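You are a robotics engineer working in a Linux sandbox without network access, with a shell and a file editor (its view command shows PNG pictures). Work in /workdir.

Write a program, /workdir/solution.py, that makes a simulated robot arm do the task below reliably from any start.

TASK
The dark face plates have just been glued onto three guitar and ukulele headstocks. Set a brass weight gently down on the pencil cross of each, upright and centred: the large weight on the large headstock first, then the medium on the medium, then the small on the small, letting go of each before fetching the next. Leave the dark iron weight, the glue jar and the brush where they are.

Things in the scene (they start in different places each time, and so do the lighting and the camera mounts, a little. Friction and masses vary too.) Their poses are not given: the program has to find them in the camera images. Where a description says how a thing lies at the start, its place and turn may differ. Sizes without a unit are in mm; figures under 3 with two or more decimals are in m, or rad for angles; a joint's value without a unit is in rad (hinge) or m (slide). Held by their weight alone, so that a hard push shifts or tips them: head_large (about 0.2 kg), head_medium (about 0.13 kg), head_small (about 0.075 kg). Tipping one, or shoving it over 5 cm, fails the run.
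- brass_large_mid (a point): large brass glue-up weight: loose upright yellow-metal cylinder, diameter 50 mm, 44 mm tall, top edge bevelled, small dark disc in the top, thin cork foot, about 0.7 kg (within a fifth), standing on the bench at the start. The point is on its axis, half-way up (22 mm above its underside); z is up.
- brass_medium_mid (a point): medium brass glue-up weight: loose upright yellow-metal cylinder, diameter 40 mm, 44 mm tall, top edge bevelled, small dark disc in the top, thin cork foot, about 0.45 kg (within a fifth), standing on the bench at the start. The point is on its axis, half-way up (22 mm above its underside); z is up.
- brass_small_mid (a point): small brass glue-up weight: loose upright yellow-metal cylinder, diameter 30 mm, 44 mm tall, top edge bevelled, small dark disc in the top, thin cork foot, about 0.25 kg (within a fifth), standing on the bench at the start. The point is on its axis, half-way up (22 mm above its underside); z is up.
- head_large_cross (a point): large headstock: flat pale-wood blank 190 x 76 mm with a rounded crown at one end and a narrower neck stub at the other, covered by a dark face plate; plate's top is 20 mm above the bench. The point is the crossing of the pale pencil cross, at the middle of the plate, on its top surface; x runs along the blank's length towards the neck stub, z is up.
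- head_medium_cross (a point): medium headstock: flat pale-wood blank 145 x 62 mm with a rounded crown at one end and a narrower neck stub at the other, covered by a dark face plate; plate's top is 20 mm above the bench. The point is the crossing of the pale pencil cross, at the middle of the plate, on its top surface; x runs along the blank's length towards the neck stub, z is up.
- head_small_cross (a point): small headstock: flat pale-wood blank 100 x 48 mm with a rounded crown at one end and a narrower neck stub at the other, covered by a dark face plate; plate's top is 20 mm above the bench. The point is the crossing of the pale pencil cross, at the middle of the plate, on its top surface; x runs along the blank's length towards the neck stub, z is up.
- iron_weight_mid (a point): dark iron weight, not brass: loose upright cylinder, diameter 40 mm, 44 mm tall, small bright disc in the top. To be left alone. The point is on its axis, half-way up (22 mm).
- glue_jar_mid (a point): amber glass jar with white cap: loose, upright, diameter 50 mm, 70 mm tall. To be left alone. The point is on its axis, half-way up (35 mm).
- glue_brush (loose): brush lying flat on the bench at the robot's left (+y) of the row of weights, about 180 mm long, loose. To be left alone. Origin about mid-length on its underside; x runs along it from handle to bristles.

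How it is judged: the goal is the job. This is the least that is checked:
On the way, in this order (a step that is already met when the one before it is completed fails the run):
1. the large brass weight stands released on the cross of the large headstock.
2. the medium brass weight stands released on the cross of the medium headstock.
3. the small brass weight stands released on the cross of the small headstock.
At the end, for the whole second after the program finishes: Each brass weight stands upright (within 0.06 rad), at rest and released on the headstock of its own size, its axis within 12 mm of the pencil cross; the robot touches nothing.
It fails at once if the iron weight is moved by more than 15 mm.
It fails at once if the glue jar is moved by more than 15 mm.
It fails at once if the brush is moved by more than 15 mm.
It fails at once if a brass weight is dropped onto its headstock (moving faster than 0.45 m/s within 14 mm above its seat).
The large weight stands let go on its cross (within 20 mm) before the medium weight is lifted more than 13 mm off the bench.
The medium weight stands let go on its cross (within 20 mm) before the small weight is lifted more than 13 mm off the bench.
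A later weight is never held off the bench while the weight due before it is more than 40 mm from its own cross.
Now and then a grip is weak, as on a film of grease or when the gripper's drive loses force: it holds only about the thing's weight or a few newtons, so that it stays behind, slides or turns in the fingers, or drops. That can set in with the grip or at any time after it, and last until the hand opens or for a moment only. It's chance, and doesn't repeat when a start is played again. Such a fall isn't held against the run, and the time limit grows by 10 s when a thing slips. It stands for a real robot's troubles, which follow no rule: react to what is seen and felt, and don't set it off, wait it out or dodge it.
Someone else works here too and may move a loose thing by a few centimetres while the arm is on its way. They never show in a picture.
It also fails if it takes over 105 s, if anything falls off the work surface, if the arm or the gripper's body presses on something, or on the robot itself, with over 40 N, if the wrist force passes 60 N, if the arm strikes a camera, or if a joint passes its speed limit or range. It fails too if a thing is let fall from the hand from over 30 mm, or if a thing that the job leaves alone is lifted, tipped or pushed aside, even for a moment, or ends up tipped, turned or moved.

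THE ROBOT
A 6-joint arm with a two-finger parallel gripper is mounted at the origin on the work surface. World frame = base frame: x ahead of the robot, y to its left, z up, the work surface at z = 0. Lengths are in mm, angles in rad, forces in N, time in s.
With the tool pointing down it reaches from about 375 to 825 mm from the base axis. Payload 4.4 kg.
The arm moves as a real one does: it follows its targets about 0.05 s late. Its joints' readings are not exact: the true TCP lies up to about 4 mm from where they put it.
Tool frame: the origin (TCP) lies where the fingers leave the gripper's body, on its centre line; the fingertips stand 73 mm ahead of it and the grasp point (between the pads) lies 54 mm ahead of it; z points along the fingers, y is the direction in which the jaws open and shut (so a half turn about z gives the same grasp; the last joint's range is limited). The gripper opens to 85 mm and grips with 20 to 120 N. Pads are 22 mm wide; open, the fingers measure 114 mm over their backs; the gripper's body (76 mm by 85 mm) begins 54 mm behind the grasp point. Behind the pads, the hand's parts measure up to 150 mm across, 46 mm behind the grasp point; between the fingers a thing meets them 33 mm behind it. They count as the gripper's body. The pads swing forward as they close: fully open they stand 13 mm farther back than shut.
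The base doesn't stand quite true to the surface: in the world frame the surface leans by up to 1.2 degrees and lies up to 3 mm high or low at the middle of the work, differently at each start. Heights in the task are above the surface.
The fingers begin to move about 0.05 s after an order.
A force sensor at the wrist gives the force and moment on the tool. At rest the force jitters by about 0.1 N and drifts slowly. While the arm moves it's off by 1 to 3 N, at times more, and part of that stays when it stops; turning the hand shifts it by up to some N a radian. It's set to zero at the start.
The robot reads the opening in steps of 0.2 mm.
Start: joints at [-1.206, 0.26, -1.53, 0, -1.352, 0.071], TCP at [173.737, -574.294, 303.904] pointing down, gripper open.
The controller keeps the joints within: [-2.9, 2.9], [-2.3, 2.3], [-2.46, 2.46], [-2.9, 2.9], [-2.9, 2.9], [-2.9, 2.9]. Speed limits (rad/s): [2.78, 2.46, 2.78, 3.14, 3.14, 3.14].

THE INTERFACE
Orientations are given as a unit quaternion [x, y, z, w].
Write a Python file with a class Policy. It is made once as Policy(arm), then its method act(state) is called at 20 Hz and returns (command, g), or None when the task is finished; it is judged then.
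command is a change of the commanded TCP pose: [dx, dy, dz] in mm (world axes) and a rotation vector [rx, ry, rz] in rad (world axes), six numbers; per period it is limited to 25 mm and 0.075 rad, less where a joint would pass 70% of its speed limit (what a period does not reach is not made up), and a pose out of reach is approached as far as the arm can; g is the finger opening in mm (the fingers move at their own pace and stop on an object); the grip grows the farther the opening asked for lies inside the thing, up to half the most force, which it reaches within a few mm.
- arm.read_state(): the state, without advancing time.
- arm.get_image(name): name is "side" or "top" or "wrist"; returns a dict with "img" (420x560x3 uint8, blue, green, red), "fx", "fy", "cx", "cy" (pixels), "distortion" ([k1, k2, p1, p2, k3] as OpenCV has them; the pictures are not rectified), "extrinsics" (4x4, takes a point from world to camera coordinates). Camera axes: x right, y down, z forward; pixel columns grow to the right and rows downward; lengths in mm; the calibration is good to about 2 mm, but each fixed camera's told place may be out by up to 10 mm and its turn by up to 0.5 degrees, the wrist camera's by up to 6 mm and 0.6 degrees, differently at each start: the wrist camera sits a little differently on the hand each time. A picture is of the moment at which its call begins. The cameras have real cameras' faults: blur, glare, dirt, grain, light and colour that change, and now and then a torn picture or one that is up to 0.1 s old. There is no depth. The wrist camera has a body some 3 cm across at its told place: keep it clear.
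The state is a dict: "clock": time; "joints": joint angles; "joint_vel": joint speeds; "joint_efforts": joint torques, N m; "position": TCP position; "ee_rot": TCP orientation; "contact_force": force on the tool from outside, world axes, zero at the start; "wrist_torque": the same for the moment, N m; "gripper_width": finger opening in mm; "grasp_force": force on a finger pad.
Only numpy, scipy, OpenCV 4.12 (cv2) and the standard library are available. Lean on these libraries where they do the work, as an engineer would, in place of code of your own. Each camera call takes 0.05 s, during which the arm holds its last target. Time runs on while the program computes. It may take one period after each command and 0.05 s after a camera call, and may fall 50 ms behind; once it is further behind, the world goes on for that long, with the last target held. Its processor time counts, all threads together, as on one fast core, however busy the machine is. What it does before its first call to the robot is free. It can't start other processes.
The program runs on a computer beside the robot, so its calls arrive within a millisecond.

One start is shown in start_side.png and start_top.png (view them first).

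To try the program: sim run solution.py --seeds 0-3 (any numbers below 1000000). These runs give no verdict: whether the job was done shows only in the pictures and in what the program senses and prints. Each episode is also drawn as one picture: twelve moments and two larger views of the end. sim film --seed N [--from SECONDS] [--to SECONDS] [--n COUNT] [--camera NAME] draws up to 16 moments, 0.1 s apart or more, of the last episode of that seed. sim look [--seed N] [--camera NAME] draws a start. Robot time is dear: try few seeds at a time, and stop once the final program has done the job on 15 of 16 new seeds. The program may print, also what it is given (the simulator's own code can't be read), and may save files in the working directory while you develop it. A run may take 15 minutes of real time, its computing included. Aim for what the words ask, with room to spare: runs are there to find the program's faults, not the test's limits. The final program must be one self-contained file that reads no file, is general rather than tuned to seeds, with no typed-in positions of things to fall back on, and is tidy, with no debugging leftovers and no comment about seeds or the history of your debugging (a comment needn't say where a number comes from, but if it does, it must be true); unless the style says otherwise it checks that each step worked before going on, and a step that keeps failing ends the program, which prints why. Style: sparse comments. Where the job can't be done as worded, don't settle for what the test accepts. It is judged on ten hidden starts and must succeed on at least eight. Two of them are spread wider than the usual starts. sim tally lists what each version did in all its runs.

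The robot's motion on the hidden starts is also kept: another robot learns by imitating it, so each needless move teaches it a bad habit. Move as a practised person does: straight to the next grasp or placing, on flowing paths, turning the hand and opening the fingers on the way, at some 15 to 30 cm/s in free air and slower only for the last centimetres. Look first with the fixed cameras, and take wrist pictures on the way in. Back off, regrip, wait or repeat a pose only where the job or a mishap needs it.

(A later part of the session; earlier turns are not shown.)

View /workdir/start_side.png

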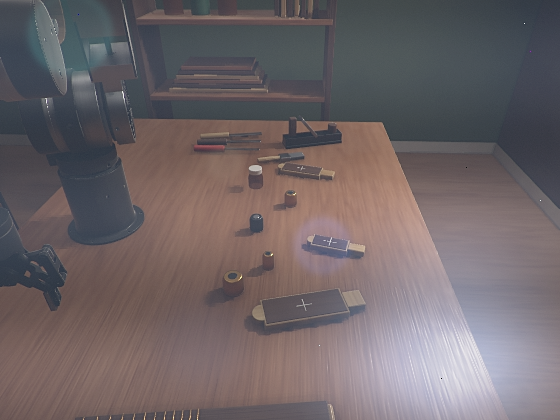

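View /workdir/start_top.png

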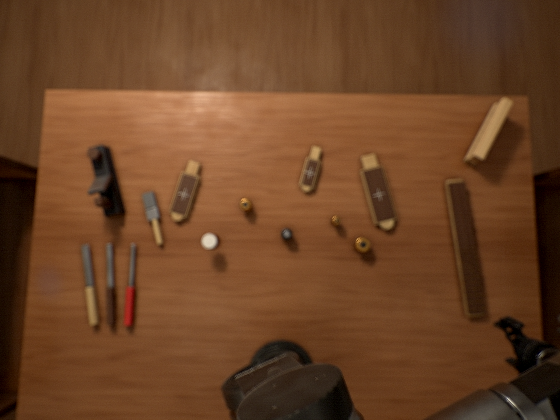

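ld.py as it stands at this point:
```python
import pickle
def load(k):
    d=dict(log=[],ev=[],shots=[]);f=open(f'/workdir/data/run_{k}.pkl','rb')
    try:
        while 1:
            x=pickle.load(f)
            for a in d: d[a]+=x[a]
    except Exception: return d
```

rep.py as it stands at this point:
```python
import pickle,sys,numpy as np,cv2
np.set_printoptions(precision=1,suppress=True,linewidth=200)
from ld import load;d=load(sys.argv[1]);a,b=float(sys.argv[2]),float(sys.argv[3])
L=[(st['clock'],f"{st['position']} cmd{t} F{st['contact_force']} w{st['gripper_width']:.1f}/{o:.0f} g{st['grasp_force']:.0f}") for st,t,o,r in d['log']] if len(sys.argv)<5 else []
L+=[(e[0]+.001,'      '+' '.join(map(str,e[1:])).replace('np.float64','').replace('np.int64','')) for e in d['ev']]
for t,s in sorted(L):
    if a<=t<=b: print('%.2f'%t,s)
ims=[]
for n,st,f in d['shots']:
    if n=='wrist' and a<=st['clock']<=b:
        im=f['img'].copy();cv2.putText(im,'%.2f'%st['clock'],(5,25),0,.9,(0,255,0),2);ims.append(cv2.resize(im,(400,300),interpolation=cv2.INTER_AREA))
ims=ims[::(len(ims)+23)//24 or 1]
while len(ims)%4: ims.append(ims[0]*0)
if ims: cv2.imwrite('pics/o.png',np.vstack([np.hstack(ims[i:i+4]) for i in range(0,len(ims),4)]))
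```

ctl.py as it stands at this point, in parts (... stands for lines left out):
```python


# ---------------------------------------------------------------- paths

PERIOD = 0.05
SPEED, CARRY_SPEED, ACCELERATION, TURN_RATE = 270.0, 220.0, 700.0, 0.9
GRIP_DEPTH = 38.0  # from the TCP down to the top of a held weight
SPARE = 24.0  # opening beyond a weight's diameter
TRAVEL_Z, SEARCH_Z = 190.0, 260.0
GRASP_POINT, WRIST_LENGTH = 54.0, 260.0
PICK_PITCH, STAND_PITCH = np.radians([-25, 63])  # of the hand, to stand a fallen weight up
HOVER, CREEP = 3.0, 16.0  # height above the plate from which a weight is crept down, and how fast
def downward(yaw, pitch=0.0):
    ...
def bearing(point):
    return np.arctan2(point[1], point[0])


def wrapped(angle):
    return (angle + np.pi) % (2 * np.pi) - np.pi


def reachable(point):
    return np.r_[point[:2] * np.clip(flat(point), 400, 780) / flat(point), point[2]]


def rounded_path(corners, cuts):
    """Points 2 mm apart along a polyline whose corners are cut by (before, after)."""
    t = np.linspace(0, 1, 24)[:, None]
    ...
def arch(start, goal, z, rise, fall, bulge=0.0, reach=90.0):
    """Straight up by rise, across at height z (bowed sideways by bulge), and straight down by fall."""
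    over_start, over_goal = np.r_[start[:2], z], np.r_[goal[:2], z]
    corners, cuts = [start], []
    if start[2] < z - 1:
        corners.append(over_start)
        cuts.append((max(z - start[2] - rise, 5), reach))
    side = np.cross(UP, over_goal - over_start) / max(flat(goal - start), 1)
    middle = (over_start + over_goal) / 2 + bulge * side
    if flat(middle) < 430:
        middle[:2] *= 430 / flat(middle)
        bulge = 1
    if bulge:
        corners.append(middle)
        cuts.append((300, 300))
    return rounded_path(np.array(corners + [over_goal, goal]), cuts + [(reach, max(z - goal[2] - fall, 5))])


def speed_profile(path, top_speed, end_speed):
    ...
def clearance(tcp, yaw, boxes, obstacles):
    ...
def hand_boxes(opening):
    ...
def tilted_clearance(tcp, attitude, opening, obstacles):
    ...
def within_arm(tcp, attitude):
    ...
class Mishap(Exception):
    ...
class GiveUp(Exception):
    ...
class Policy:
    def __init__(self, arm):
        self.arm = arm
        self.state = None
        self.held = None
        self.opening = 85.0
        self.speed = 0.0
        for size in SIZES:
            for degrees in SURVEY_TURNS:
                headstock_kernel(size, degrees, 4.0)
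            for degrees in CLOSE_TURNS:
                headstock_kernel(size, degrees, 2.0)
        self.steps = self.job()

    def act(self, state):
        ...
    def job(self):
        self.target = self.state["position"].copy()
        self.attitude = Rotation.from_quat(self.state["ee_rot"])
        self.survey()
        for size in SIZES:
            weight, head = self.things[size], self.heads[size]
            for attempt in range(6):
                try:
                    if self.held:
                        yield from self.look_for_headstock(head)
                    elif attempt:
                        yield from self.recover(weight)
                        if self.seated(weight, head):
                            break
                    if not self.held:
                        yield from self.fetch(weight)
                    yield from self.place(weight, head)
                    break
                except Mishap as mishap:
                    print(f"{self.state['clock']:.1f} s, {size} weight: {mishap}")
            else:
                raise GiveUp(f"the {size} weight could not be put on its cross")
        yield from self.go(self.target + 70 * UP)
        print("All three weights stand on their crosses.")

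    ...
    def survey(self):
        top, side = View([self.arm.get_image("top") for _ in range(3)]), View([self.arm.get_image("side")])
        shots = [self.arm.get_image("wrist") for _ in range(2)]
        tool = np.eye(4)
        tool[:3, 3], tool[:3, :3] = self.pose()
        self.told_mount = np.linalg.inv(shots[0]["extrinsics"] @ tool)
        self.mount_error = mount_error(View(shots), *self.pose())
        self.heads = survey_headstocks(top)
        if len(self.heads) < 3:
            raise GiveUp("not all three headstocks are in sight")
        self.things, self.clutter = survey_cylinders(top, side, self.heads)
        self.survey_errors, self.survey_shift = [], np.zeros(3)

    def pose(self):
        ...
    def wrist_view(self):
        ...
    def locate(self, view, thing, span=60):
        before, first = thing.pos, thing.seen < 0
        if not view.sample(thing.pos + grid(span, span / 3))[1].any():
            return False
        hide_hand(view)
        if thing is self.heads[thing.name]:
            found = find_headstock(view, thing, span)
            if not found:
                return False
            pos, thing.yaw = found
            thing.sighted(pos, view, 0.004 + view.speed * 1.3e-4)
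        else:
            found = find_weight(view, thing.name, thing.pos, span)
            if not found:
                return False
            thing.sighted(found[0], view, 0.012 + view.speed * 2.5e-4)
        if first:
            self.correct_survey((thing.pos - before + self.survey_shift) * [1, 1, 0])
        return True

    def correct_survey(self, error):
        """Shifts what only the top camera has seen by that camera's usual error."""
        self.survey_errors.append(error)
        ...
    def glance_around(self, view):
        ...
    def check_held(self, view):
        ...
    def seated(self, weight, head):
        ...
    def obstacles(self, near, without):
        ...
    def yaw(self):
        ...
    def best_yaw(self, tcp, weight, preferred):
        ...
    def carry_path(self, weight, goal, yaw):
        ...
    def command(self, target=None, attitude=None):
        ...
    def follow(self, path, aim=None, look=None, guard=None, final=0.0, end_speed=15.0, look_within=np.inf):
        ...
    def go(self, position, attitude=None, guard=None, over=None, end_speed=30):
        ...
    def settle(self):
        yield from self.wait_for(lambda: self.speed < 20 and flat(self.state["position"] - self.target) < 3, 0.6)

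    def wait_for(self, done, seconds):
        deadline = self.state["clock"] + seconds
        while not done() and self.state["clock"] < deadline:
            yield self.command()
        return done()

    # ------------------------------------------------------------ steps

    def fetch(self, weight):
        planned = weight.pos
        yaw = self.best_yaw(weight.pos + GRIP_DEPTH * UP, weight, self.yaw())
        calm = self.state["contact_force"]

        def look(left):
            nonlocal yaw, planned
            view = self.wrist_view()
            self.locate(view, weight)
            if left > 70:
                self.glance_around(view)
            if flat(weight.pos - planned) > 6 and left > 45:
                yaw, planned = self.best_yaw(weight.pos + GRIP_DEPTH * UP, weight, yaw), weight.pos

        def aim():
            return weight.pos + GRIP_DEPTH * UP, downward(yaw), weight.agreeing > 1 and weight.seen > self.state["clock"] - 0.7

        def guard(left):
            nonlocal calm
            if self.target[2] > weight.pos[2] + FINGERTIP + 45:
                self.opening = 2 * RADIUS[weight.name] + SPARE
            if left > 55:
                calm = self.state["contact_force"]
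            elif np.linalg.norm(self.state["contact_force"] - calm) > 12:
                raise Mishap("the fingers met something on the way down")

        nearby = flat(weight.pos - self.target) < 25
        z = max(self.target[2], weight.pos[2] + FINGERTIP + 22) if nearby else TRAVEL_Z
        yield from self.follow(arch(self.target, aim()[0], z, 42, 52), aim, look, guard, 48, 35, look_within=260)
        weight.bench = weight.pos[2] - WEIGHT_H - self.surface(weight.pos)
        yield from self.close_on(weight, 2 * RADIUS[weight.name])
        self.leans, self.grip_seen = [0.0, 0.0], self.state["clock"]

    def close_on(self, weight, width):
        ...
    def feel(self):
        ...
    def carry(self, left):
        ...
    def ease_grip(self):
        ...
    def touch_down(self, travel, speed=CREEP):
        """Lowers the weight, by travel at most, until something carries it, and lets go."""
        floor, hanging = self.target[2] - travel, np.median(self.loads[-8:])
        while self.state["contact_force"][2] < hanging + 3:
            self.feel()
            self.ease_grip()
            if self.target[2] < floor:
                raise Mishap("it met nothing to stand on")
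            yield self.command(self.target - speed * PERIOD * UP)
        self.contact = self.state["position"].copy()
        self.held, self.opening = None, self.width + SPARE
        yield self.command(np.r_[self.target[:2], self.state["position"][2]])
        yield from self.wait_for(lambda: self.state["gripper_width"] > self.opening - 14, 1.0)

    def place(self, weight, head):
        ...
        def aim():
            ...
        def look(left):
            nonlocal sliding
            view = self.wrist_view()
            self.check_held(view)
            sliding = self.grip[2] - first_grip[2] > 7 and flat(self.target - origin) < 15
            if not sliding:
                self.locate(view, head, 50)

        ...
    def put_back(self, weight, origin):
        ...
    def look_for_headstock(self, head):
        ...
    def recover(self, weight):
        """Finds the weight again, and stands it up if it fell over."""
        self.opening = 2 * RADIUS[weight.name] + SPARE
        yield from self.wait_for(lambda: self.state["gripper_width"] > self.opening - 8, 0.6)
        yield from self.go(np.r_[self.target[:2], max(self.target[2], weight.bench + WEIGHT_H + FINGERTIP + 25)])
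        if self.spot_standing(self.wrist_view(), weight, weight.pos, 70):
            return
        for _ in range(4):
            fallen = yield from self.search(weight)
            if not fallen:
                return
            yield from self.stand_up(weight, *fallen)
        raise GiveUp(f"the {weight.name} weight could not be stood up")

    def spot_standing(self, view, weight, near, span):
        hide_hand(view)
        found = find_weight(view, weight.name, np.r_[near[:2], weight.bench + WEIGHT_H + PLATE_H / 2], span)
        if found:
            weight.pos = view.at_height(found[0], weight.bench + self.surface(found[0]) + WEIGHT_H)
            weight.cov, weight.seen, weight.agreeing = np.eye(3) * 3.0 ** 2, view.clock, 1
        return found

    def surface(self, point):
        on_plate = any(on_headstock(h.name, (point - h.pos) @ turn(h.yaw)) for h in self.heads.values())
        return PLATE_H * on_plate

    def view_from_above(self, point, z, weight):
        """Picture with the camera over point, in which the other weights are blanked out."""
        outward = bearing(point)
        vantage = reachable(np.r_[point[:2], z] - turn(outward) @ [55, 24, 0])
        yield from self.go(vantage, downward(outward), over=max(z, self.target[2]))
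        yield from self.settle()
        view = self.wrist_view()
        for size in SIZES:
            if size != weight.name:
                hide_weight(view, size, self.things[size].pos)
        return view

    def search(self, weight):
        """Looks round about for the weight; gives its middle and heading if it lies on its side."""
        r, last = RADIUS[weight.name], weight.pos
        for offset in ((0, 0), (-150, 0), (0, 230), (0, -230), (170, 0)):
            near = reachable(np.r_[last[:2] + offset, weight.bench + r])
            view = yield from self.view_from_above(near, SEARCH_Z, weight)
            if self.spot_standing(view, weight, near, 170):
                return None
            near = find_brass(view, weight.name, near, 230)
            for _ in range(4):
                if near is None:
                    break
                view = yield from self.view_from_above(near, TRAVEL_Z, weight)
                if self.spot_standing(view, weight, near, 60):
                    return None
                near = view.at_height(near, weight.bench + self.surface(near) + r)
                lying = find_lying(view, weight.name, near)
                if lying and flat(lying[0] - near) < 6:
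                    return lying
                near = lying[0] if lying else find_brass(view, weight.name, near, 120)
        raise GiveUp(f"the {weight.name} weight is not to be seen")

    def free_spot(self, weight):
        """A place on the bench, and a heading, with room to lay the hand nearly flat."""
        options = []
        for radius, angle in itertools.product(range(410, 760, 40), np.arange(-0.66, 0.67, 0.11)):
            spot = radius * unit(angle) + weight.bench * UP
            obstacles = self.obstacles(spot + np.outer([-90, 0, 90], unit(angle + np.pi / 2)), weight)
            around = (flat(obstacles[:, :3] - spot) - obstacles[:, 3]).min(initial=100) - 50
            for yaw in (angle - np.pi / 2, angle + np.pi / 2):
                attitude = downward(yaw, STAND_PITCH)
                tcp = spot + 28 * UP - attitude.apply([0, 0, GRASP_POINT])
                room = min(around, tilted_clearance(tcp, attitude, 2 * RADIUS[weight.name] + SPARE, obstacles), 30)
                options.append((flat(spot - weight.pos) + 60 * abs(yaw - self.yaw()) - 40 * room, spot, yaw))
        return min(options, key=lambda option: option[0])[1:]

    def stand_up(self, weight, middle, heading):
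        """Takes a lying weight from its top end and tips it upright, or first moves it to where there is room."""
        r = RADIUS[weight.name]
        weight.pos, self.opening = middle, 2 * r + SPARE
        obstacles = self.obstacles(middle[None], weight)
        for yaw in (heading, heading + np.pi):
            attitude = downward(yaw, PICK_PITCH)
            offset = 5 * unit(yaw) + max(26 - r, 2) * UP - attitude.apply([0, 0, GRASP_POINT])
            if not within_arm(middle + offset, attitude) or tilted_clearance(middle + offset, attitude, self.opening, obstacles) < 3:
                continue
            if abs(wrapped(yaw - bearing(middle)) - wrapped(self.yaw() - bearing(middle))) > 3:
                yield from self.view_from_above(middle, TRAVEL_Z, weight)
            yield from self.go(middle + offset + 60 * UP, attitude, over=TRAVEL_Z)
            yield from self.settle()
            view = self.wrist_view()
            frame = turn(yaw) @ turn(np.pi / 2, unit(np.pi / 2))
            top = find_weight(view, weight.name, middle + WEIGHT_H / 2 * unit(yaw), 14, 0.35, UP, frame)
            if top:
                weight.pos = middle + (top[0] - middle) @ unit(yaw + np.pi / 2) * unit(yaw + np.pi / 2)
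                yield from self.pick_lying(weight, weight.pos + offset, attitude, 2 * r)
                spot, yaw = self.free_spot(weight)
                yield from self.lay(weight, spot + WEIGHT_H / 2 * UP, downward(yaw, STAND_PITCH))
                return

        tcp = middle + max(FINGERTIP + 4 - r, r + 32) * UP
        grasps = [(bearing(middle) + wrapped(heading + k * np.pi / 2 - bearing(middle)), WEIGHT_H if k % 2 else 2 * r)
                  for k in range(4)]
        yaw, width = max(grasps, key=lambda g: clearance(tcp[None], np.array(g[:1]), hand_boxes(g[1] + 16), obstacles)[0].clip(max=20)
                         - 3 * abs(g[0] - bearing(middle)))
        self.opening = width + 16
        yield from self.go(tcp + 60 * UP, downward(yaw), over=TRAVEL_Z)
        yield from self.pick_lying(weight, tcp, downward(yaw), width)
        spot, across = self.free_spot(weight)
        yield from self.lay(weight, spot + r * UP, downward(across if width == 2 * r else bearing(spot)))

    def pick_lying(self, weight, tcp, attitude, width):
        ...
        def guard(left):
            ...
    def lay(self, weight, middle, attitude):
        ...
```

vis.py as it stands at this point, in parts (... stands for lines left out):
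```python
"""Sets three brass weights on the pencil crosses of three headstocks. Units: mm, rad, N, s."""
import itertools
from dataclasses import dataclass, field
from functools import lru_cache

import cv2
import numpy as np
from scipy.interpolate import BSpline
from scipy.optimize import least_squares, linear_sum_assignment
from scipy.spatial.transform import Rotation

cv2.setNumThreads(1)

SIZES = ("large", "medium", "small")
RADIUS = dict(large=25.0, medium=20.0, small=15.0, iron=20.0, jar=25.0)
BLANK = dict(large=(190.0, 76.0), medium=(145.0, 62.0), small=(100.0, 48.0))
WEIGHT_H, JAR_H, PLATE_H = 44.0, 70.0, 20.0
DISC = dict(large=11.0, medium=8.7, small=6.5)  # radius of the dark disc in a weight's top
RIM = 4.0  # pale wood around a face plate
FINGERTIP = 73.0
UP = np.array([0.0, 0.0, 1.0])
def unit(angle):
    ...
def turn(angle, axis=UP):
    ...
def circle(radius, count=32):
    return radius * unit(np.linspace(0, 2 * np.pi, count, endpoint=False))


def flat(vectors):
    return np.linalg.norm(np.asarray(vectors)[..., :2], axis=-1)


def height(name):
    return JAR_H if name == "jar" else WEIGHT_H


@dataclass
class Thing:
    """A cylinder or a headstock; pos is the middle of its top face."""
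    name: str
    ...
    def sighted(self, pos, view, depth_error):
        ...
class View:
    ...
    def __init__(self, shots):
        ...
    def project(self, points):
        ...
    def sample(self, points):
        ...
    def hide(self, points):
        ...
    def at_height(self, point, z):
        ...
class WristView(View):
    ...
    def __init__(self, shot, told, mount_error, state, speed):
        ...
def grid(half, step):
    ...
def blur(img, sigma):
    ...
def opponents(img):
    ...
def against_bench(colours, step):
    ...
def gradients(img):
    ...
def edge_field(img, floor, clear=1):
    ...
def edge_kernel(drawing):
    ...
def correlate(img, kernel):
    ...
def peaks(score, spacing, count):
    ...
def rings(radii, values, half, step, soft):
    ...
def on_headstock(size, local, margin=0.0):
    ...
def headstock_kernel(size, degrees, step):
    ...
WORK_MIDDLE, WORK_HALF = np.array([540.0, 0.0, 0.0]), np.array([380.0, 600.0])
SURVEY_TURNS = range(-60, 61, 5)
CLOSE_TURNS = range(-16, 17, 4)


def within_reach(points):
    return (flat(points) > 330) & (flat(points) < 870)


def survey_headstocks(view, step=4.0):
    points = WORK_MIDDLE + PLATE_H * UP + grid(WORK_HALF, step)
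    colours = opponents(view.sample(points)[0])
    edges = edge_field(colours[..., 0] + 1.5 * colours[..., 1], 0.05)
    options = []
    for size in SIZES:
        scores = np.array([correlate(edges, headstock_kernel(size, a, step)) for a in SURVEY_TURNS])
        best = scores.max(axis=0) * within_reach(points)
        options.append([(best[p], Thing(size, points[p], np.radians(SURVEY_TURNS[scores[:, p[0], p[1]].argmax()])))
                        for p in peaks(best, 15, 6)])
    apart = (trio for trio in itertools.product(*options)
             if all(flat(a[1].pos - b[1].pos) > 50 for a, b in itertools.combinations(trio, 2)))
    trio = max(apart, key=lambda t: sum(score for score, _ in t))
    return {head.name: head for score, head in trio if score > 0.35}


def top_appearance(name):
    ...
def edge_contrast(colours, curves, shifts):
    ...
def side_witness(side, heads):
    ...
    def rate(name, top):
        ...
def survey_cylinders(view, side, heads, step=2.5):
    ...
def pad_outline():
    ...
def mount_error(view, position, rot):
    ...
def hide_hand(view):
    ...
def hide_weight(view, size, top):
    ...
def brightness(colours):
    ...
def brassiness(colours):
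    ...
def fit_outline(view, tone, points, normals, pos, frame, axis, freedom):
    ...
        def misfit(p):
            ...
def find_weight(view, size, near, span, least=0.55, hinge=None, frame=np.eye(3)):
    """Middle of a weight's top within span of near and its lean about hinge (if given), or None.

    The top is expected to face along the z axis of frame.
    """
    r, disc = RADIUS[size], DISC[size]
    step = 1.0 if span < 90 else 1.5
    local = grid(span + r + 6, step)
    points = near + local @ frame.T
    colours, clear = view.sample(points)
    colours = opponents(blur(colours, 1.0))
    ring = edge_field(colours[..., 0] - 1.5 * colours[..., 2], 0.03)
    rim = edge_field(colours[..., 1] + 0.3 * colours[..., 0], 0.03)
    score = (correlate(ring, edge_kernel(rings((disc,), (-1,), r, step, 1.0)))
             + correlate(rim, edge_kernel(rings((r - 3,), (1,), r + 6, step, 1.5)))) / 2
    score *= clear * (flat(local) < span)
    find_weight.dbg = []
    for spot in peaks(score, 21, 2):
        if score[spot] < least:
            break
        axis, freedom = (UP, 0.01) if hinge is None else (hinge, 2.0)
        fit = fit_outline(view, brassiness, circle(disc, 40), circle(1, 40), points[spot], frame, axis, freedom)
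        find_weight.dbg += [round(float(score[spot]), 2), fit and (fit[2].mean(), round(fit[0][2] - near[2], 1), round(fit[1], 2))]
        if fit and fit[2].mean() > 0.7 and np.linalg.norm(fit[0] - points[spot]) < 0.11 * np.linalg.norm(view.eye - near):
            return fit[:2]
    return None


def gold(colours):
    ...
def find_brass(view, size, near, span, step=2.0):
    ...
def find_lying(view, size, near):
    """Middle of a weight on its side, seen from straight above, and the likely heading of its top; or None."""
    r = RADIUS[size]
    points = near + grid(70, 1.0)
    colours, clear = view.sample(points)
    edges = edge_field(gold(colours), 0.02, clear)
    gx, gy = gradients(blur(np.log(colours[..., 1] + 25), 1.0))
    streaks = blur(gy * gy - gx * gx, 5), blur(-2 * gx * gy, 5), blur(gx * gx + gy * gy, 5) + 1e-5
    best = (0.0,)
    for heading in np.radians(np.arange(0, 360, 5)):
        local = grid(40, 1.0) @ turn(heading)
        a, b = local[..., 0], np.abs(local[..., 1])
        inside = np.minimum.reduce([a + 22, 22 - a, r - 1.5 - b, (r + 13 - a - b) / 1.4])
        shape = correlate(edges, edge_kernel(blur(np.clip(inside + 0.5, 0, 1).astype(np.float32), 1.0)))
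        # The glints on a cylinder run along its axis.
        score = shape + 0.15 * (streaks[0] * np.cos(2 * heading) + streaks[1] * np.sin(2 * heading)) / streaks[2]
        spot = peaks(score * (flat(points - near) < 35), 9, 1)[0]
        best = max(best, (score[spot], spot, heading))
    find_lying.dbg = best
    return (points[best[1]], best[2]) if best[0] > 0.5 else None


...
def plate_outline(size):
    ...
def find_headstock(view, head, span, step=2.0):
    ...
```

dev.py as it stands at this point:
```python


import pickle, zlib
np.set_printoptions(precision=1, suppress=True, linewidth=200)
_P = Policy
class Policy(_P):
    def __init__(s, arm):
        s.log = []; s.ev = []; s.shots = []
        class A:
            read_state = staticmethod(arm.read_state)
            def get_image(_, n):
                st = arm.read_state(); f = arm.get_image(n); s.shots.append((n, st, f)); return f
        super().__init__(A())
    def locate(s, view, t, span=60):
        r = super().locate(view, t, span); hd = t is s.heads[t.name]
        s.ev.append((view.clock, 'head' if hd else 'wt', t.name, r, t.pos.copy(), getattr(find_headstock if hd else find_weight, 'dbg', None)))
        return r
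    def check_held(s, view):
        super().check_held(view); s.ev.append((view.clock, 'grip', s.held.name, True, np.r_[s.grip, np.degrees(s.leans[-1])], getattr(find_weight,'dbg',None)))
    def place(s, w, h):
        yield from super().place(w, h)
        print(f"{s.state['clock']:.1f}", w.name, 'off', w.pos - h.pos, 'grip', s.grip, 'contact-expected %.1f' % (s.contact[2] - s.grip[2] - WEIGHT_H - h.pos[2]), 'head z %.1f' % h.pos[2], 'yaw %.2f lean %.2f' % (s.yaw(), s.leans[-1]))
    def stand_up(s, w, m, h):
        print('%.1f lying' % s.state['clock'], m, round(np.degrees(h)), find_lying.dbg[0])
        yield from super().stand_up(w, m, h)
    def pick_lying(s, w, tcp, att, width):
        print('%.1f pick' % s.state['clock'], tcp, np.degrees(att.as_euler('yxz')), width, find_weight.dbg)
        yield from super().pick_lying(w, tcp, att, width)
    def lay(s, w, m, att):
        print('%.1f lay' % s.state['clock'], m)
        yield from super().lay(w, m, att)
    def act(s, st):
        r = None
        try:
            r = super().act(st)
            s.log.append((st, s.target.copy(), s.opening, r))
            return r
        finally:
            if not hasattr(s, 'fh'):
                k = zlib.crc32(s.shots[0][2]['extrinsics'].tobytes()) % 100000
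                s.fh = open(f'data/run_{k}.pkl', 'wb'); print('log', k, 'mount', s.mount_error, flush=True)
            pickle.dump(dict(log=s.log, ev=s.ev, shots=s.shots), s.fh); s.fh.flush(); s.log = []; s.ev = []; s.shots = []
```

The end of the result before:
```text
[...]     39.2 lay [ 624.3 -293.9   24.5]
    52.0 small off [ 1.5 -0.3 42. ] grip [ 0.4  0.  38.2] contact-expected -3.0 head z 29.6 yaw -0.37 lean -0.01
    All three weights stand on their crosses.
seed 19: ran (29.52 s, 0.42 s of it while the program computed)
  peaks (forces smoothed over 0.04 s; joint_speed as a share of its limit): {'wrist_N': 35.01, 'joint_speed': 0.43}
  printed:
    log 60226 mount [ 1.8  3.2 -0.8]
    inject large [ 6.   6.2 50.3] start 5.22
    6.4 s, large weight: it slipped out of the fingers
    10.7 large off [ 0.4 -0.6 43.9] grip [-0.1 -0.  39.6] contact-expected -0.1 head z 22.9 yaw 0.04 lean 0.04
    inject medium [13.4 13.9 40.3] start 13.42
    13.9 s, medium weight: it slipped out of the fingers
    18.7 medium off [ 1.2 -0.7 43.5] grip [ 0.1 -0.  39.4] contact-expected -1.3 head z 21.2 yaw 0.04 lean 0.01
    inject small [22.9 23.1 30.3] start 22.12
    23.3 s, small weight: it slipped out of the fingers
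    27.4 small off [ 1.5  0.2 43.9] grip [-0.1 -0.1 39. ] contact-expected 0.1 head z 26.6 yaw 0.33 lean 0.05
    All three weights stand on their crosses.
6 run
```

```bash
cd /workdir; python3 - <<'E'
from ld import load
from vis import *
ims=[]
for k in (5549,56574,52161,46292):
    n=0
    for nm,st,f in load(k)['shots']:
        z=Rotation.from_quat(st['ee_rot']).apply([0,0,1])
        if nm=='wrist' and -z[2]<.93 and n<4:
            im=cv2.resize(f['img'][130:360,220:450],(400,400),interpolation=cv2.INTER_CUBIC);cv2.putText(im,'%d %.1f'%(k,st['clock']),(5,25),0,.8,(0,255,0),2);ims.append(im);n+=1
for k,t in ((5549,15.6),(56574,22.6),(52161,16.9),(46292,25)):
    f=[f for nm,st,f in load(k)['shots'] if st['clock']<t][-1];ims.append(cv2.resize(f['img'][40:200,200:360],(400,400),interpolation=cv2.INTER_CUBIC))
while len(ims)%4: ims.append(ims[0]*0)
cv2.imwrite('pics/o.png',np.vstack([np.hstack(ims[i:i+4]) for i in range(0,len(ims),4)]))
E
python3 rep.py 46292 37.4 52 | grep cmd | awk 'NR%6==0'
```

```bash
cd /workdir; python3 - <<'E'
from ld import load
from vis import *
ims=[]
for k in (5549,56574,52161,46292):
    n=0
    for nm,st,f in load(k)['shots']:
        z=Rotation.from_quat(st['ee_rot']).apply([0,0,1])
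        if nm=='wrist' and -z[2]<.93 and n<4:
            im=cv2.resize(f['img'][30:360,170:500],(400,400),interpolation=cv2.INTER_CUBIC);cv2.putText(im,'%d %.1f'%(k,st['clock']),(5,25),0,.8,(0,255,0),2);ims.append(im);n+=1
for k,t in ((5549,15.6),(56574,22.6),(52161,16.9),(46292,25)):
    f=[f for nm,st,f in load(k)['shots'] if st['clock']<t][-1];ims.append(cv2.resize(f['img'][40:200,200:360],(400,400),interpolation=cv2.INTER_CUBIC))
while len(ims)%4: ims.append(ims[0]*0)
cv2.imwrite('pics/e.png',np.vstack([np.hstack(ims[i:i+4]) for i in range(0,len(ims),4)]))
E
```

View /workdir/pics/e.png

```text
37.73 [ 639.1 -270.9  128.3] cmd[ 635.9 -270.3  113.5] F[ 0.4 -1.  -0.1] w53.9/54 g0
38.03 [ 634.7 -270.1  102.3] cmd[ 636.1 -270.4  103.9] F[ 0.7 -0.5 -0.3] w53.9/54 g0
38.33 [ 637.6 -270.5  100.7] cmd[ 636.1 -270.4   94.3] F[ 0.4 -0.4  0.1] w53.9/54 g0
38.63 [ 635.9 -270.1   87.5] cmd[ 636.1 -270.4   84.7] F[-0.  -1.3 -0.6] w53.9/54 g0
38.93 [ 636.2 -270.1   78.6] cmd[ 636.1 -270.4   77.5] F[ 0.4 -0.9 -0.2] w53.9/29 g0
39.23 [ 635.9 -270.    76.9] cmd[ 636.1 -270.4   82.7] F[-0.5  0.6  5.9] w29.1/29 g19
39.53 [ 632.1 -270.6  106.3] cmd[ 635.7 -271.3  136.2] F[ 1.4 -0.9 -3.2] w27.8/24 g61
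39.83 [ 629.1 -282.5  171.3] cmd[ 620.3 -303.3  169.7] F[ 0.9  0.4 -2. ] w27.8/24 g61
40.13 [ 609.9 -318.2  177.4] cmd[ 611.2 -322.3  166.9] F[-0.  -1.3 -2.2] w27.8/24 g61
40.43 [ 610.9 -325.1  177.5] cmd[ 609.4 -326.   164.8] F[ 0.4 -0.2 -2.9] w27.8/24 g61
40.73 [ 610.  -326.4  175.8] cmd[ 609.  -326.7  164.2] F[ 0.3 -0.4 -2.1] w27.8/24 g61
41.03 [ 609.8 -326.9  175.3] cmd[ 609.  -326.9  164.1] F[-0.  -0.  -2.4] w27.8/24 g61
41.33 [ 609.4 -328.1  172.6] cmd[ 607.2 -330.6  160.7] F[ 1.  -0.4 -2.4] w27.8/24 g61
41.63 [ 602.9 -344.9  145.5] cmd[ 599.7 -346.1  111.5] F[ 1.4 -2.  -1.2] w27.8/24 g61
41.93 [ 598.8 -345.3   87.4] cmd[ 599.4 -346.7   76.8] F[ 0.6 -0.7 -3.1] w27.8/29 g61
42.23 [ 600.2 -347.4   71.9] cmd[ 599.4 -346.7   65.9] F[ 0.8 -0.1 -1.6] w29.3/29 g15
42.53 [ 599.6 -347.1   64.5] cmd[ 599.4 -346.7   61.4] F[ 0.6 -0.3 -1.9] w29.3/29 g15
42.83 [ 599.6 -346.9   58.8] cmd[ 599.4 -346.7   56.6] F[ 0.8 -0.2 -2.7] w29.3/29 g15
43.13 [ 599.6 -346.9   54. ] cmd[ 599.4 -346.7   51.8] F[ 0.4  0.  -2.2] w29.3/29 g15
43.43 [ 599.9 -347.    52.3] cmd[ 598.8 -348.1   57.6] F[ 0.6 -0.5  0.1] w49.9/54 g0
43.73 [ 596.7 -356.9   84. ] cmd[ 593.  -360.4  101.1] F[0.  0.6 0. ] w53.9/54 g0
44.03 [ 593.  -367.8  125.3] cmd[ 590.3 -366.   121.2] F[ 1.1 -0.2  0.8] w53.9/54 g0
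44.33 [ 589.4 -366.4  126.4] cmd[ 590.  -366.8  141.4] F[ 0.6 -0.2 -0.6] w53.9/54 g0
44.63 [ 587.3 -365.7  181.3] cmd[ 588.9 -363.8  213.3] F[ 0.8 -0.3 -1.1] w53.9/54 g0
44.93 [ 581.5 -353.7  251.3] cmd[ 579.2 -335.4  259.4] F[ 0.  -0.8  0.5] w53.9/54 g0
45.23 [ 565.6 -309.4  267.1] cmd[ 567.8 -302.2  260. ] F[ 1.2 -0.3  0.9] w53.9/54 g0
45.53 [ 562.1 -297.8  264.3] cmd[ 565.2 -294.5  260. ] F[ 0.6 -0.1 -0.7] w53.9/54 g0
45.83 [ 560.9 -295.   263.6] cmd[ 564.6 -292.9  260. ] F[ 0.4 -0.5 -0.2] w53.9/54 g0
46.13 [ 560.2 -294.1  263.3] cmd[ 564.5 -292.5  260. ] F[ 1.5 -0.6  0.2] w53.9/54 g0
46.43 [ 558.  -293.3  262.9] cmd[ 564.5 -292.4  260. ] F[ 1.  -0.  -0.9] w53.9/54 g0
46.73 [ 559.3 -293.4  262.8] cmd[ 564.5 -292.4  260. ] F[-0.  -0.2 -0.2] w53.9/54 g0
47.03 [ 560.7 -293.8  261.1] cmd[ 564.5 -292.4  260. ] F[ 0.9 -0.5  0.2] w53.9/54 g0
47.38 [ 567.7 -292.6  258.3] cmd[ 582.7 -293.4  238.8] F[-1.  -0.1  1.5] w53.9/54 g0
47.78 [ 619.9 -294.9  170.6] cmd[ 624.4 -295.6  145.3] F[-0.7 -0.1  0.5] w53.9/54 g0
48.18 [ 624.6 -295.9  103. ] cmd[ 624.7 -295.3   94.9] F[-0.5 -0.3  0. ] w53.9/54 g0
48.53 [ 625.4 -295.7   88. ] cmd[ 625.5 -295.2   87.2] F[ 0.  -0.1 -0.6] w53.9/29 g0
48.83 [ 625.2 -295.3   86.8] cmd[ 625.5 -295.2   97.7] F[-2.3 -0.6  8. ] w29.3/29 g21
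49.18 [ 629.6 -285.7  125.7] cmd[ 652.  -259.7  130.1] F[-0.9 -2.4 -3.1] w28.2/24 g60
49.58 [ 686. -214.  135.] cmd[ 702.3 -187.6  130.7] F[ 0.6 -2.2 -1.5] w28.2/24 g60
49.98 [ 720.9 -135.3  131.2] cmd[ 721.8 -102.8  130.9] F[ 0.5 -0.9 -3.5] w28.2/24 g60
50.38 [713.2 -48.5 130.3] cmd[702.1 -19.5 132.8] F[ 0.7 -0.5 -2.9] w28.2/24 g60
50.78 [688.5  26.1 135.8] cmd[683.4  37.9 128.2] F[-0.7 -0.6 -2.5] w28.2/24 g60
51.18 [682.6  42.5 121.3] cmd[682.9  42.6 117.1] F[ 0.5 -0.1 -1.9] w29.3/29 g17
51.48 [682.4  42.5 113.1] cmd[683.1  42.6 112.4] F[ 0.1 -0.6 -2.3] w29.3/29 g15
51.78 [683.8  42.7 110.7] cmd[683.1  42.6 107.6] F[-0.  -0.5 -2.5] w29.3/29 g15
```

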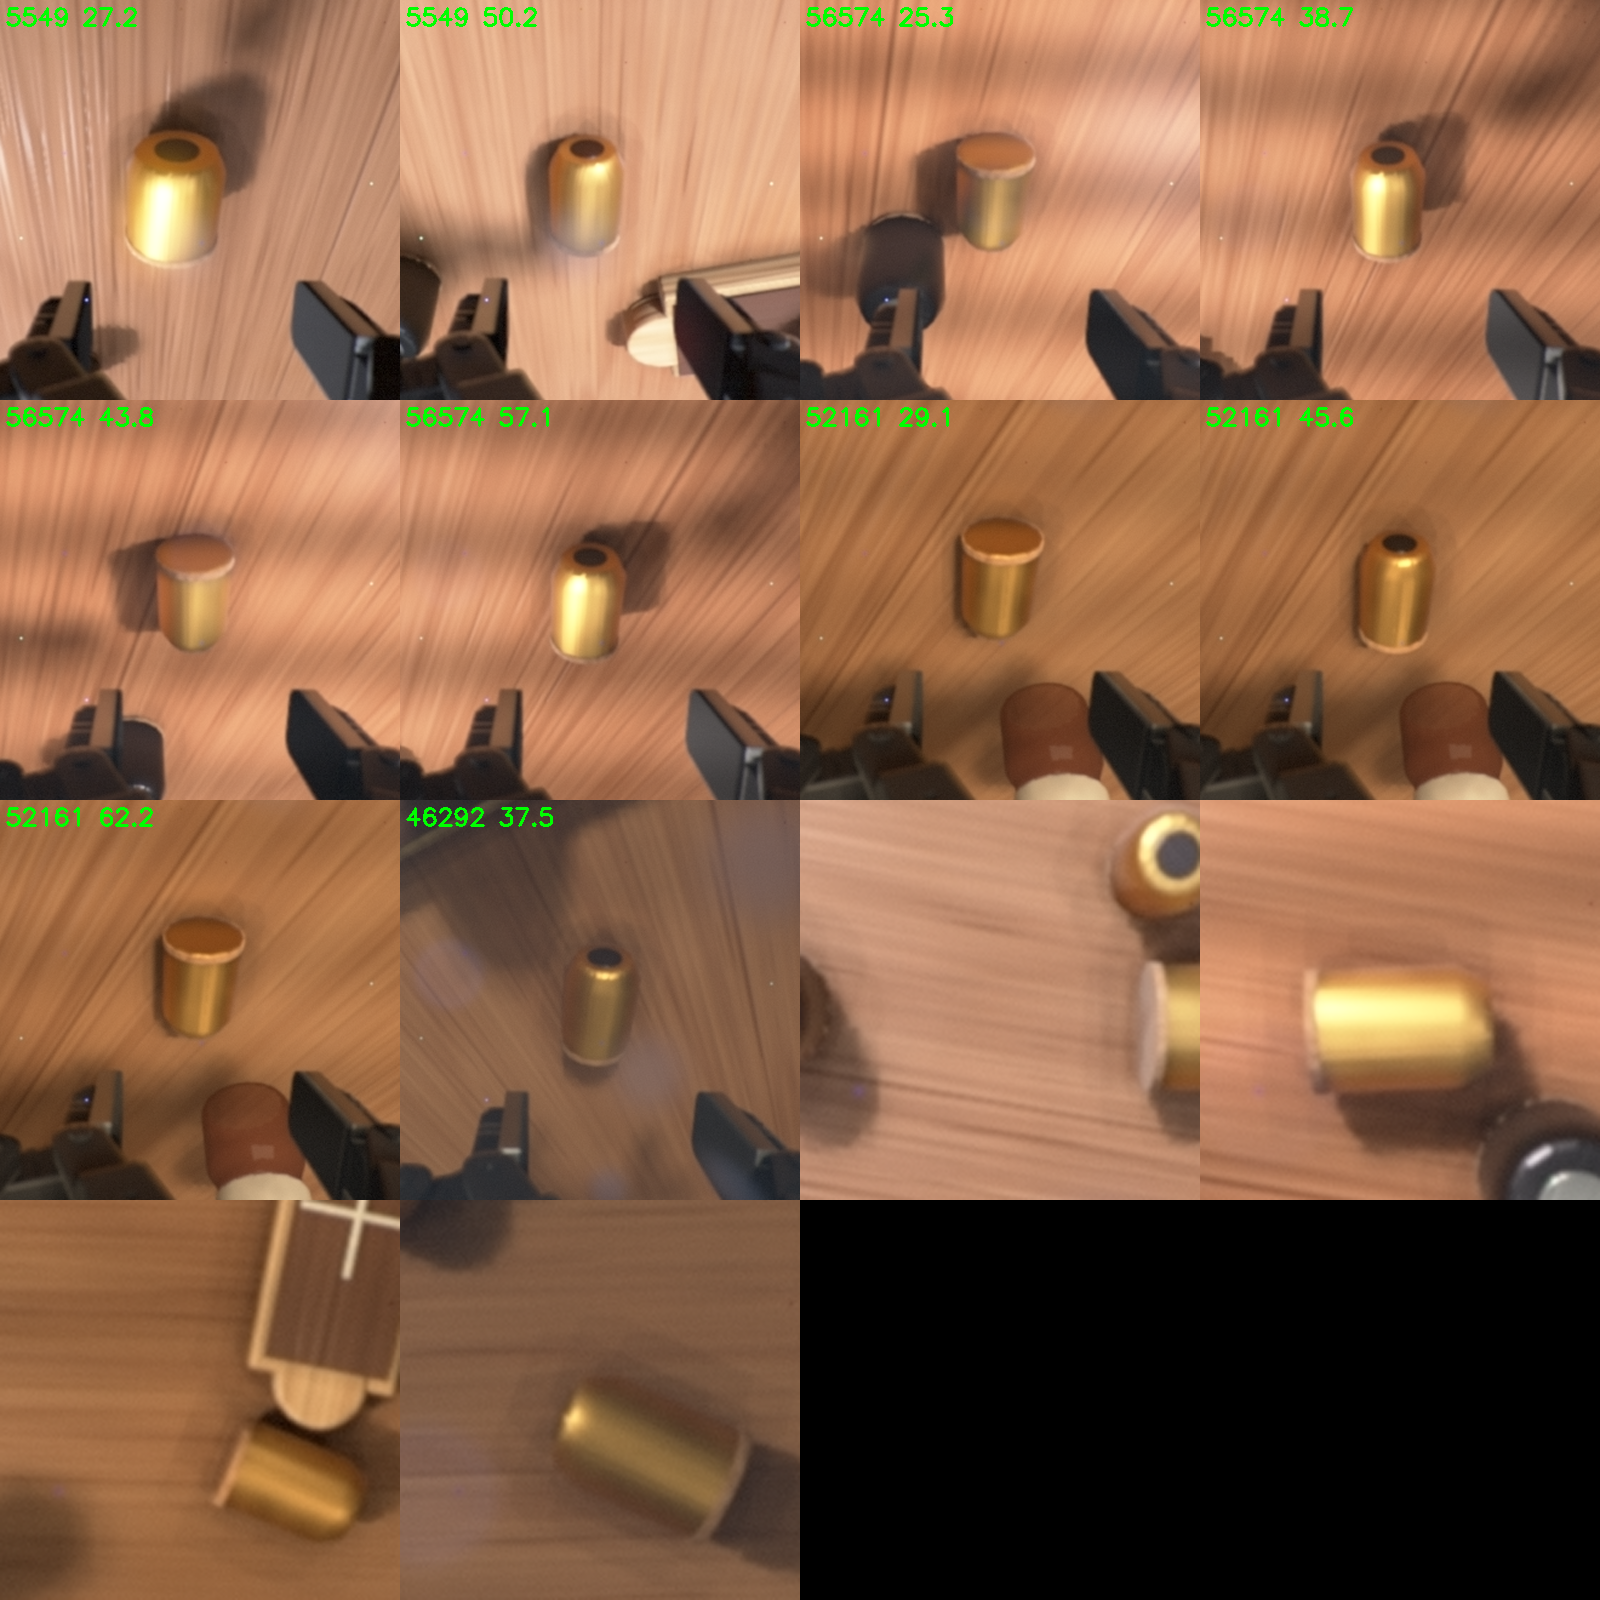

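```bash
cd /workdir; python3 - <<'E'
import re
s=open('vis.py').read()+open('ctl.py').read()
s=re.sub(r'\n *\w+\.dbg [+]?= .*','',s)
s=s.replace('        self.contact = self.state["position"].copy()\n','').replace("from scipy.interpolate import BSpline\n","")
def rep(a,b):
    global s
    assert s.count(a)==1,(a,s.count(a))
    s=s.replace(a,b)
rep('''    score = (correlate(ring, edge_kernel(rings((disc,), (-1,), r, step, 1.0)))
             + correlate(rim, edge_kernel(rings((r - 3,), (1,), r + 6, step, 1.5)))) / 2
''','''    score = correlate(ring, edge_kernel(rings((disc,), (-1,), r, step, 1.0)))
    if frame[2, 2] > 0.5:  # on its side the top mirrors the bench, and its rim doesn't show
        score = (score + correlate(rim, edge_kernel(rings((r - 3,), (1,), r + 6, step, 1.5)))) / 2
''')
rep("14, 0.35, UP, frame)","14, 0.55, UP, frame)")
rep("best[0] > 0.5 else","best[0] > 0.7 else")
rep("700.0, 0.9","700.0, 1.2")
rep('''            if not within_arm(middle + offset, attitude) or tilted_clearance(middle + offset, attitude, self.opening, obstacles) < 3:
                continue
''','''            tcp = middle + offset
            if not within_arm(tcp, attitude) or tilted_clearance(tcp, attitude, self.opening, obstacles) < 3:
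                break
''')
rep("self.go(middle + offset + 60 * UP","self.go(tcp + 60 * UP")
rep('''downward(yaw, STAND_PITCH))
                return

        tcp = middle''','''downward(yaw, STAND_PITCH))
                weight.pos, weight.cov, weight.agreeing = spot + WEIGHT_H * UP, np.eye(3) * 6.0 ** 2, 0
                return True
        return False

    def move_aside(self, weight, middle, heading):
        """Lays a fallen weight in a free place, gripping it by its flanks or its ends."""
        r = RADIUS[weight.name]
        obstacles = self.obstacles(middle[None], weight)
        tcp = middle''')
rep('''tips it upright, or first moves it to where there is room."""''','''tips it upright, if there is room for that."""''')
a=s.index("        grasps = [(bearing"); b=s.index("        self.opening = width + 16")
s=s[:a]+'''        grasps = []
        for quarter, width in enumerate((2 * r, WEIGHT_H) * 2):
            twist = wrapped(heading + quarter * np.pi / 2 - bearing(middle))
            room = clearance(tcp[None], np.array([bearing(middle) + twist]), hand_boxes(width + 16), obstacles)[0]
            grasps.append((min(room, 20) - 3 * abs(twist), bearing(middle) + twist, width))
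        _, yaw, width = max(grasps)
'''+s[b:]
rep('''            if not fallen:
                return
            yield from self.stand_up(weight, *fallen)
''','''            if not fallen or (yield from self.stand_up(weight, *fallen)):
                return
            yield from self.move_aside(weight, *fallen)
''')
rep('''            around = (flat(obstacles[:, :3] - spot) - obstacles[:, 3]).min(initial=100) - 50
            for yaw in (angle - np.pi / 2, angle + np.pi / 2):
                attitude = downward(yaw, STAND_PITCH)
                tcp = spot + 28 * UP - attitude.apply([0, 0, GRASP_POINT])
                room = min(around, tilted_clearance(tcp, attitude, 2 * RADIUS[weight.name] + SPARE, obstacles), 30)
                options.append((flat(spot - weight.pos) + 60 * abs(yaw - self.yaw()) - 40 * room, spot, yaw))
''','''            room = (flat(obstacles[:, :3] - spot) - obstacles[:, 3]).min(initial=80) - 50
            headings = (angle - np.pi / 2, angle + np.pi / 2)
            for yaw in headings:
                attitude = downward(yaw, STAND_PITCH)
                tcp = spot + 28 * UP - attitude.apply([0, 0, GRASP_POINT])
                room = min(room, tilted_clearance(tcp, attitude, 2 * RADIUS[weight.name] + SPARE, obstacles))
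            yaw = headings[int(wrapped(self.yaw() - bearing(self.target)) > 0)]
            options.append((flat(spot - weight.pos) - 40 * room, spot, yaw))
''')
rep('''        if found:
            weight.pos = view.at_height(found[0], weight.bench + self.surface(found[0]) + WEIGHT_H)
            weight.cov, weight.seen, weight.agreeing = np.eye(3) * 3.0 ** 2, view.clock, 1
        return found
''','''        if not found:
            return False
        top = view.at_height(found[0], weight.bench + self.surface(found[0]) + WEIGHT_H)
        for other in self.things.values():
            if other is not weight and other.seen < 0 and weight.seen < 0 and flat(other.pos - top) < 25:
                other.pos = np.r_[weight.pos[:2], other.pos[2]]  # the survey had mixed the two up
        weight.pos, weight.cov, weight.seen, weight.agreeing = top, np.eye(3) * 3.0 ** 2, view.clock, 2
        hide_weight(view, weight.name, top)
        self.locate(view, self.heads[weight.name])
        return True
''')
rep('''    def view_from_above(self, point, z, weight):
        """Picture with the camera over point, in which the other weights are blanked out."""
''','''    def view_from_above(self, point, z):
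''')
rep('''        view = self.wrist_view()
        for size in SIZES:
            if size != weight.name:
                hide_weight(view, size, self.things[size].pos)
        return view
''','''        return self.wrist_view()

    def hide_others(self, view, weight):
        for size in SIZES:
            if size != weight.name:
                hide_weight(view, size, self.things[size].pos)
''')
s=s.replace("_Z, weight)","_Z)")
rep('''            near = find_brass(view, weight.name, near, 230)
''','''            self.hide_others(view, weight)
            near = find_brass(view, weight.name, near, 230) if weight.seen > 0 else None
''')
rep('''                near = view.at_height(near, weight''','''                self.hide_others(view, weight)
                near = view.at_height(near, weight''')
rep('''flat(self.state["position"] - self.target) < 3, 0.6)
''','''flat(self.state["position"] - self.target) < 3, 0.6)
        if self.speed < 5 and np.linalg.norm(self.state["position"] - self.target) > 12:  # the target was out of reach
            self.target, self.attitude = self.state["position"], Rotation.from_quat(self.state["ee_rot"])
''')
rep('''    if flat(middle) < 430:
        middle[:2] *= 430 / flat(middle)
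        bulge = 1
    if bulge:
        corners.append(middle)''','''    if bulge or flat(middle) < min(flat(start), flat(goal), 450) - 20:
        corners.append(reachable(middle, 430))''')
rep('''def reachable(point):
    return np.r_[point[:2] * np.clip(flat(point), 400, 780)''','''def reachable(point, nearest=400):
    return np.r_[point[:2] * np.clip(flat(point), nearest, 780)''')
rep("def fetch(self, weight):","def fetch(self, weight, memory):\n        \"\"\"Grasps a standing weight, trusting sightings of it that are up to memory seconds old.\"\"\"")
rep('''            return weight.pos + GRIP_DEPTH * UP, downward(yaw), weight.agreeing > 1 and weight.seen > self.state["clock"] - 0.7''','''            sure = weight.agreeing > 1 and weight.seen > self.state["clock"] - memory
            return weight.pos + GRIP_DEPTH * UP, downward(yaw), sure''')
rep("yield from self.fetch(weight)","yield from self.fetch(weight, 0.7 + 1.5 * attempt)")
rep("def survey_headstocks(view, step=4.0):","def survey_headstocks(view, turns, least, step=4.0):")
rep("for a in SURVEY_TURNS])","for a in turns])"); rep("SURVEY_TURNS[scores","turns[scores")
rep("    return {head.name: head for score, head in trio if score > 0.35}","    return {head.name: head for _, head in trio} if all(score > least for score, _ in trio) else None")
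rep('''        self.heads = survey_headstocks(top)
        if len(self.heads) < 3:''','''        self.heads = survey_headstocks(top, SURVEY_TURNS, 0.45) or survey_headstocks(top, range(-180, 180, 6), 0.25)
        if not self.heads:''')
rep('''        self.state = None
        self.held = None
        self.opening = 85.0
        self.speed = 0.0
''','''        self.state, self.speed = None, 0.0
        self.target, self.attitude, self.opening = None, None, 85.0
        self.told_mount = self.mount_error = None
        self.heads, self.things, self.clutter = {}, {}, None
        self.survey_errors, self.survey_shift = [], np.zeros(3)
        self.held, self.width, self.grasp_z = None, 0.0, 0.0
        self.grip, self.grip_seen = None, 0.0  # the held weight's top in the tool frame, and when it was seen
        self.leans, self.loads, self.squeezes = [], [], []
''')
rep('''side, self.heads)
        self.survey_errors, self.survey_shift = [], np.zeros(3)
''','''side, self.heads)
''')
rep('''def height(name):
    return JAR_H if name == "jar" else WEIGHT_H
''','''def height(name):
    return JAR_H if name == "jar" else WEIGHT_H
''')
open('solution.py','w').write(s)
d=open('dev.py').read()
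d=d.replace("'contact-expected %.1f' % (s.contact[2] - s.grip[2] - WEIGHT_H - h.pos[2]), ","").replace(", find_lying.dbg[0])",")").replace(", find_weight.dbg)",")").replace("yield from super().stand_up(w, m, h)","return (yield from super().stand_up(w, m, h))").replace("shots=s.shots)","shots=s.shots if s.fh.tell() < 5.5e7 else [])")
open('dev.py','w').write(d)
E
awk 'length>120{print FILENAME": "FNR": "length}' solution.py; python3 -m pyflakes solution.py 2>&1 | head; wc -l solution.py; cat solution.py dev.py inj.py > try.py; sim run try.py --seeds 15-17 | grep -v drawn;  sim run try.py --seeds 20-22 | grep -v drawn
```

```text
solution.py: 243: 123
solution.py: 285: 121
solution.py: 316: 123
solution.py: 395: 122
solution.py: 468: 121
solution.py: 469: 135
solution.py: 696: 125
solution.py: 730: 121
1124 solution.py
seed 15: ran (51.18 s, 0.73 s of it while the program computed)
  peaks (forces smoothed over 0.04 s; joint_speed as a share of its limit): {'wrist_N': 37.65, 'joint_speed': 0.73}
  printed:
    log 5549 mount [-1.2  5.8  3.2]
    inject large [ 4.5  5.  50.3] start 3.74
    4.8 s, large weight: it slipped out of the fingers
    9.4 large off [ 0.7 -0.1 46.5] grip [ 1.5 -0.  39.9] head z 19.8 yaw 0.51 lean 0.01
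    inject medium [13.  13.5 40.3] start 11.79
    13.5 s, medium weight: it slipped out of the fingers
    16.0 lying [421.  -32.7  22.9] 195
    17.3 pick [421.  -32.7  79.9] [ 180.    0. -165.] 40.0
    18.9 lay [400.1 -89.5  22.9]
    26.1 lying [400.1 -83.6  22.9] 255
    28.7 pick [ 394.3 -110.9   77.9] [155.   0.  75.] 40.0
    30.4 lay [400.1 -89.5  24.9]
    40.4 medium off [-1.  -1.9 43.3] grip [ 3.4  0.3 35.8] head z 16.6 yaw -0.48 lean -0.05
    inject small [43.1 43.3 30.3] start 43.13
    44.6 s, small weight: it slid in the fingers as they rose
    49.1 small off [ 0.9 -1.9 45.2] grip [-0.4  0.3 39.3] head z 24.0 yaw -0.13 lean -0.02
    All three weights stand on their crosses.
seed 16: ran (44.35 s, 0.6 s of it while the program computed)
  peaks (forces smoothed over 0.04 s; joint_speed as a share of its limit): {'wrist_N': 35.76, 'joint_speed': 0.72}; upsets: ['brass_large was moved 20 mm at 1.8 s']
  printed:
    log 56574 mount [3.  1.2 2.8]
    inject large [ 3.5  3.7 50.3] start 3.51
    5.1 s, large weight: it slid in the fingers as they rose
    11.1 large off [ 1.8  0.3 45.6] grip [-0.3 -0.1 39.9] head z 20.4 yaw -0.11 lean 0.00
    inject medium [14.  14.5 40.3] start 13.51
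    14.4 s, medium weight: it slipped out of the fingers
    21.1 medium off [ 1.   0.9 46.2] grip [ 0.4 -0.1 39.8] head z 22.2 yaw 0.40 lean 0.00
    inject small [25.2 25.4 30.3] start 23.91
    25.6 s, small weight: it slipped out of the fingers
    28.5 lying [566.3 -69.4  19.3] 280
    30.6 pick [573.  -96.5  79.3] [155.   0. 100.] 30.0
    32.2 lay [ 418.7 -325.    26.3]
    42.2 small off [ 0.7 -3.2 42.7] grip [ 0.   0.  38.7] head z 29.0 yaw -0.57 lean -0.06
    All three weights stand on their crosses.
seed 17: ran (49.83 s, 0.68 s of it while the program computed)
  peaks (forces smoothed over 0.04 s; joint_speed as a share of its limit): {'wrist_N': 31.03, 'joint_speed': 0.73}
  printed:
    log 52161 mount [-3.2  1.2  3. ]
    inject large [ 3.4  3.9 50.3] start 3.38
    4.0 s, large weight: it slipped out of the fingers
    8.3 large off [ 0.4 -1.3 44.7] grip [-1.5  0.1 41.6] head z 22.2 yaw -0.43 lean -0.04
    inject medium [11.9 12.1 40.3] start 11.53
    12.2 s, medium weight: it slipped out of the fingers
    16.7 medium off [ 0.  -1.  40.1] grip [ 1.2  0.1 38.5] head z 30.1 yaw -0.20 lean 0.02
    inject small [19.6 19.8 30.3] start 19.07
    20.0 s, small weight: it slipped out of the fingers
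    23.0 lying [478.5 -18.6  18.9] 235
    24.5 pick [478.5 -18.6  80.9] [-180.    0.  145.] 44.0
    26.1 lay [ 418.7 -325.    18.9]
    32.9 lying [ 415.8 -326.1   18.9] 230
    35.3 pick [ 398.4 -347.8   78.9] [155.   0.  50.] 30.0
    37.0 lay [ 418.7 -325.    25.9]
    47.7 small off [ 2.2 -2.8 46.2] grip [ 1.7  0.2 38.2] head z 22.9 yaw -0.40 lean -0.10
    All three weights stand on their crosses.
3 run
seed 20: ran (16.61 s, 0.41 s of it while the program computed)
  peaks (forces smoothed over 0.04 s; joint_speed as a share of its limit): {'wrist_N': 35.03, 'joint_speed': 0.65}; upsets: ['brass_large was moved 26 mm at 1.2 s']
  printed:
    log 80016 mount [-1.   0.2  2. ]
    inject large [ 4.2  4.3 50.3] start 2.96
    5.6 large off [ 0.  -0.  42.6] grip [ 1.4  0.1 41.8] head z 28.3 yaw -0.56 lean -0.01
    inject medium [ 9.8  9.9 40.3] start 8.66
    10.2 medium off [-0.5 -1.  40.8] grip [ 2.4  0.2 41.7] head z 23.2 yaw -0.24 lean 0.08
    inject small [13.2 13.8 30.3] start 12.71
    14.0 s, small weight: it slipped out of the fingers
    All three weights stand on their crosses.
seed 21: ran (40.94 s, 0.59 s of it while the program computed)
  peaks (forces smoothed over 0.04 s; joint_speed as a share of its limit): {'wrist_N': 37.63, 'joint_speed': 0.73}
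  printed:
    log 95468 mount [-2.2  0.2  1.2]
    inject large [ 4.4  4.5 50.3] start 3.99
    4.7 s, large weight: it slipped out of the fingers
    8.8 large off [ 1.   0.5 46.2] grip [-0.8 -0.1 41.6] head z 18.7 yaw 0.11 lean 0.01
    inject medium [11.5 12.  40.3] start 11.49
    12.1 s, medium weight: it slipped out of the fingers
    17.4 medium off [ 0.4  0.8 44.8] grip [ 0.4 -0.  39. ] head z 20.8 yaw 0.36 lean 0.01
    inject small [20.8 20.9 30.3] start 20.24
    21.0 s, small weight: it slipped out of the fingers
    24.2 lying [ 530.6 -352.9   23.2] 300
    25.7 pick [ 547.  -375.6   83.1] [155.   0. 120.] 30.0
    27.4 lay [447.3  49.4  30.2]
    38.8 small off [ 2.4 -2.9 43.8] grip [ 0.2 -0.1 42.5] head z 24.8 yaw -0.33 lean 0.00
    All three weights stand on their crosses.
seed 22: stopped at 13.12 s: the force at the wrist passed 60 N (13.12 s, 0.46 s of it while the program computed)
  peaks (forces smoothed over 0.04 s; joint_speed as a share of its limit): {'wrist_N': 69.19, 'joint_speed': 0.43}
  printed:
    log 71573 mount [ 2.  -0.8 -3. ]
    inject large [ 4.   4.5 50.3] start 3.61
    4.4 s, large weight: it slipped out of the fingers
    9.1 large off [ 3.2 -0.9 46.2] grip [-1.3 -0.1 41.9] head z 18.9 yaw -0.34 lean -0.03
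    inject medium [11.4 11.5 40.3] start 11.11
    11.7 s, medium weight: it slipped out of the fingers
3 run
```

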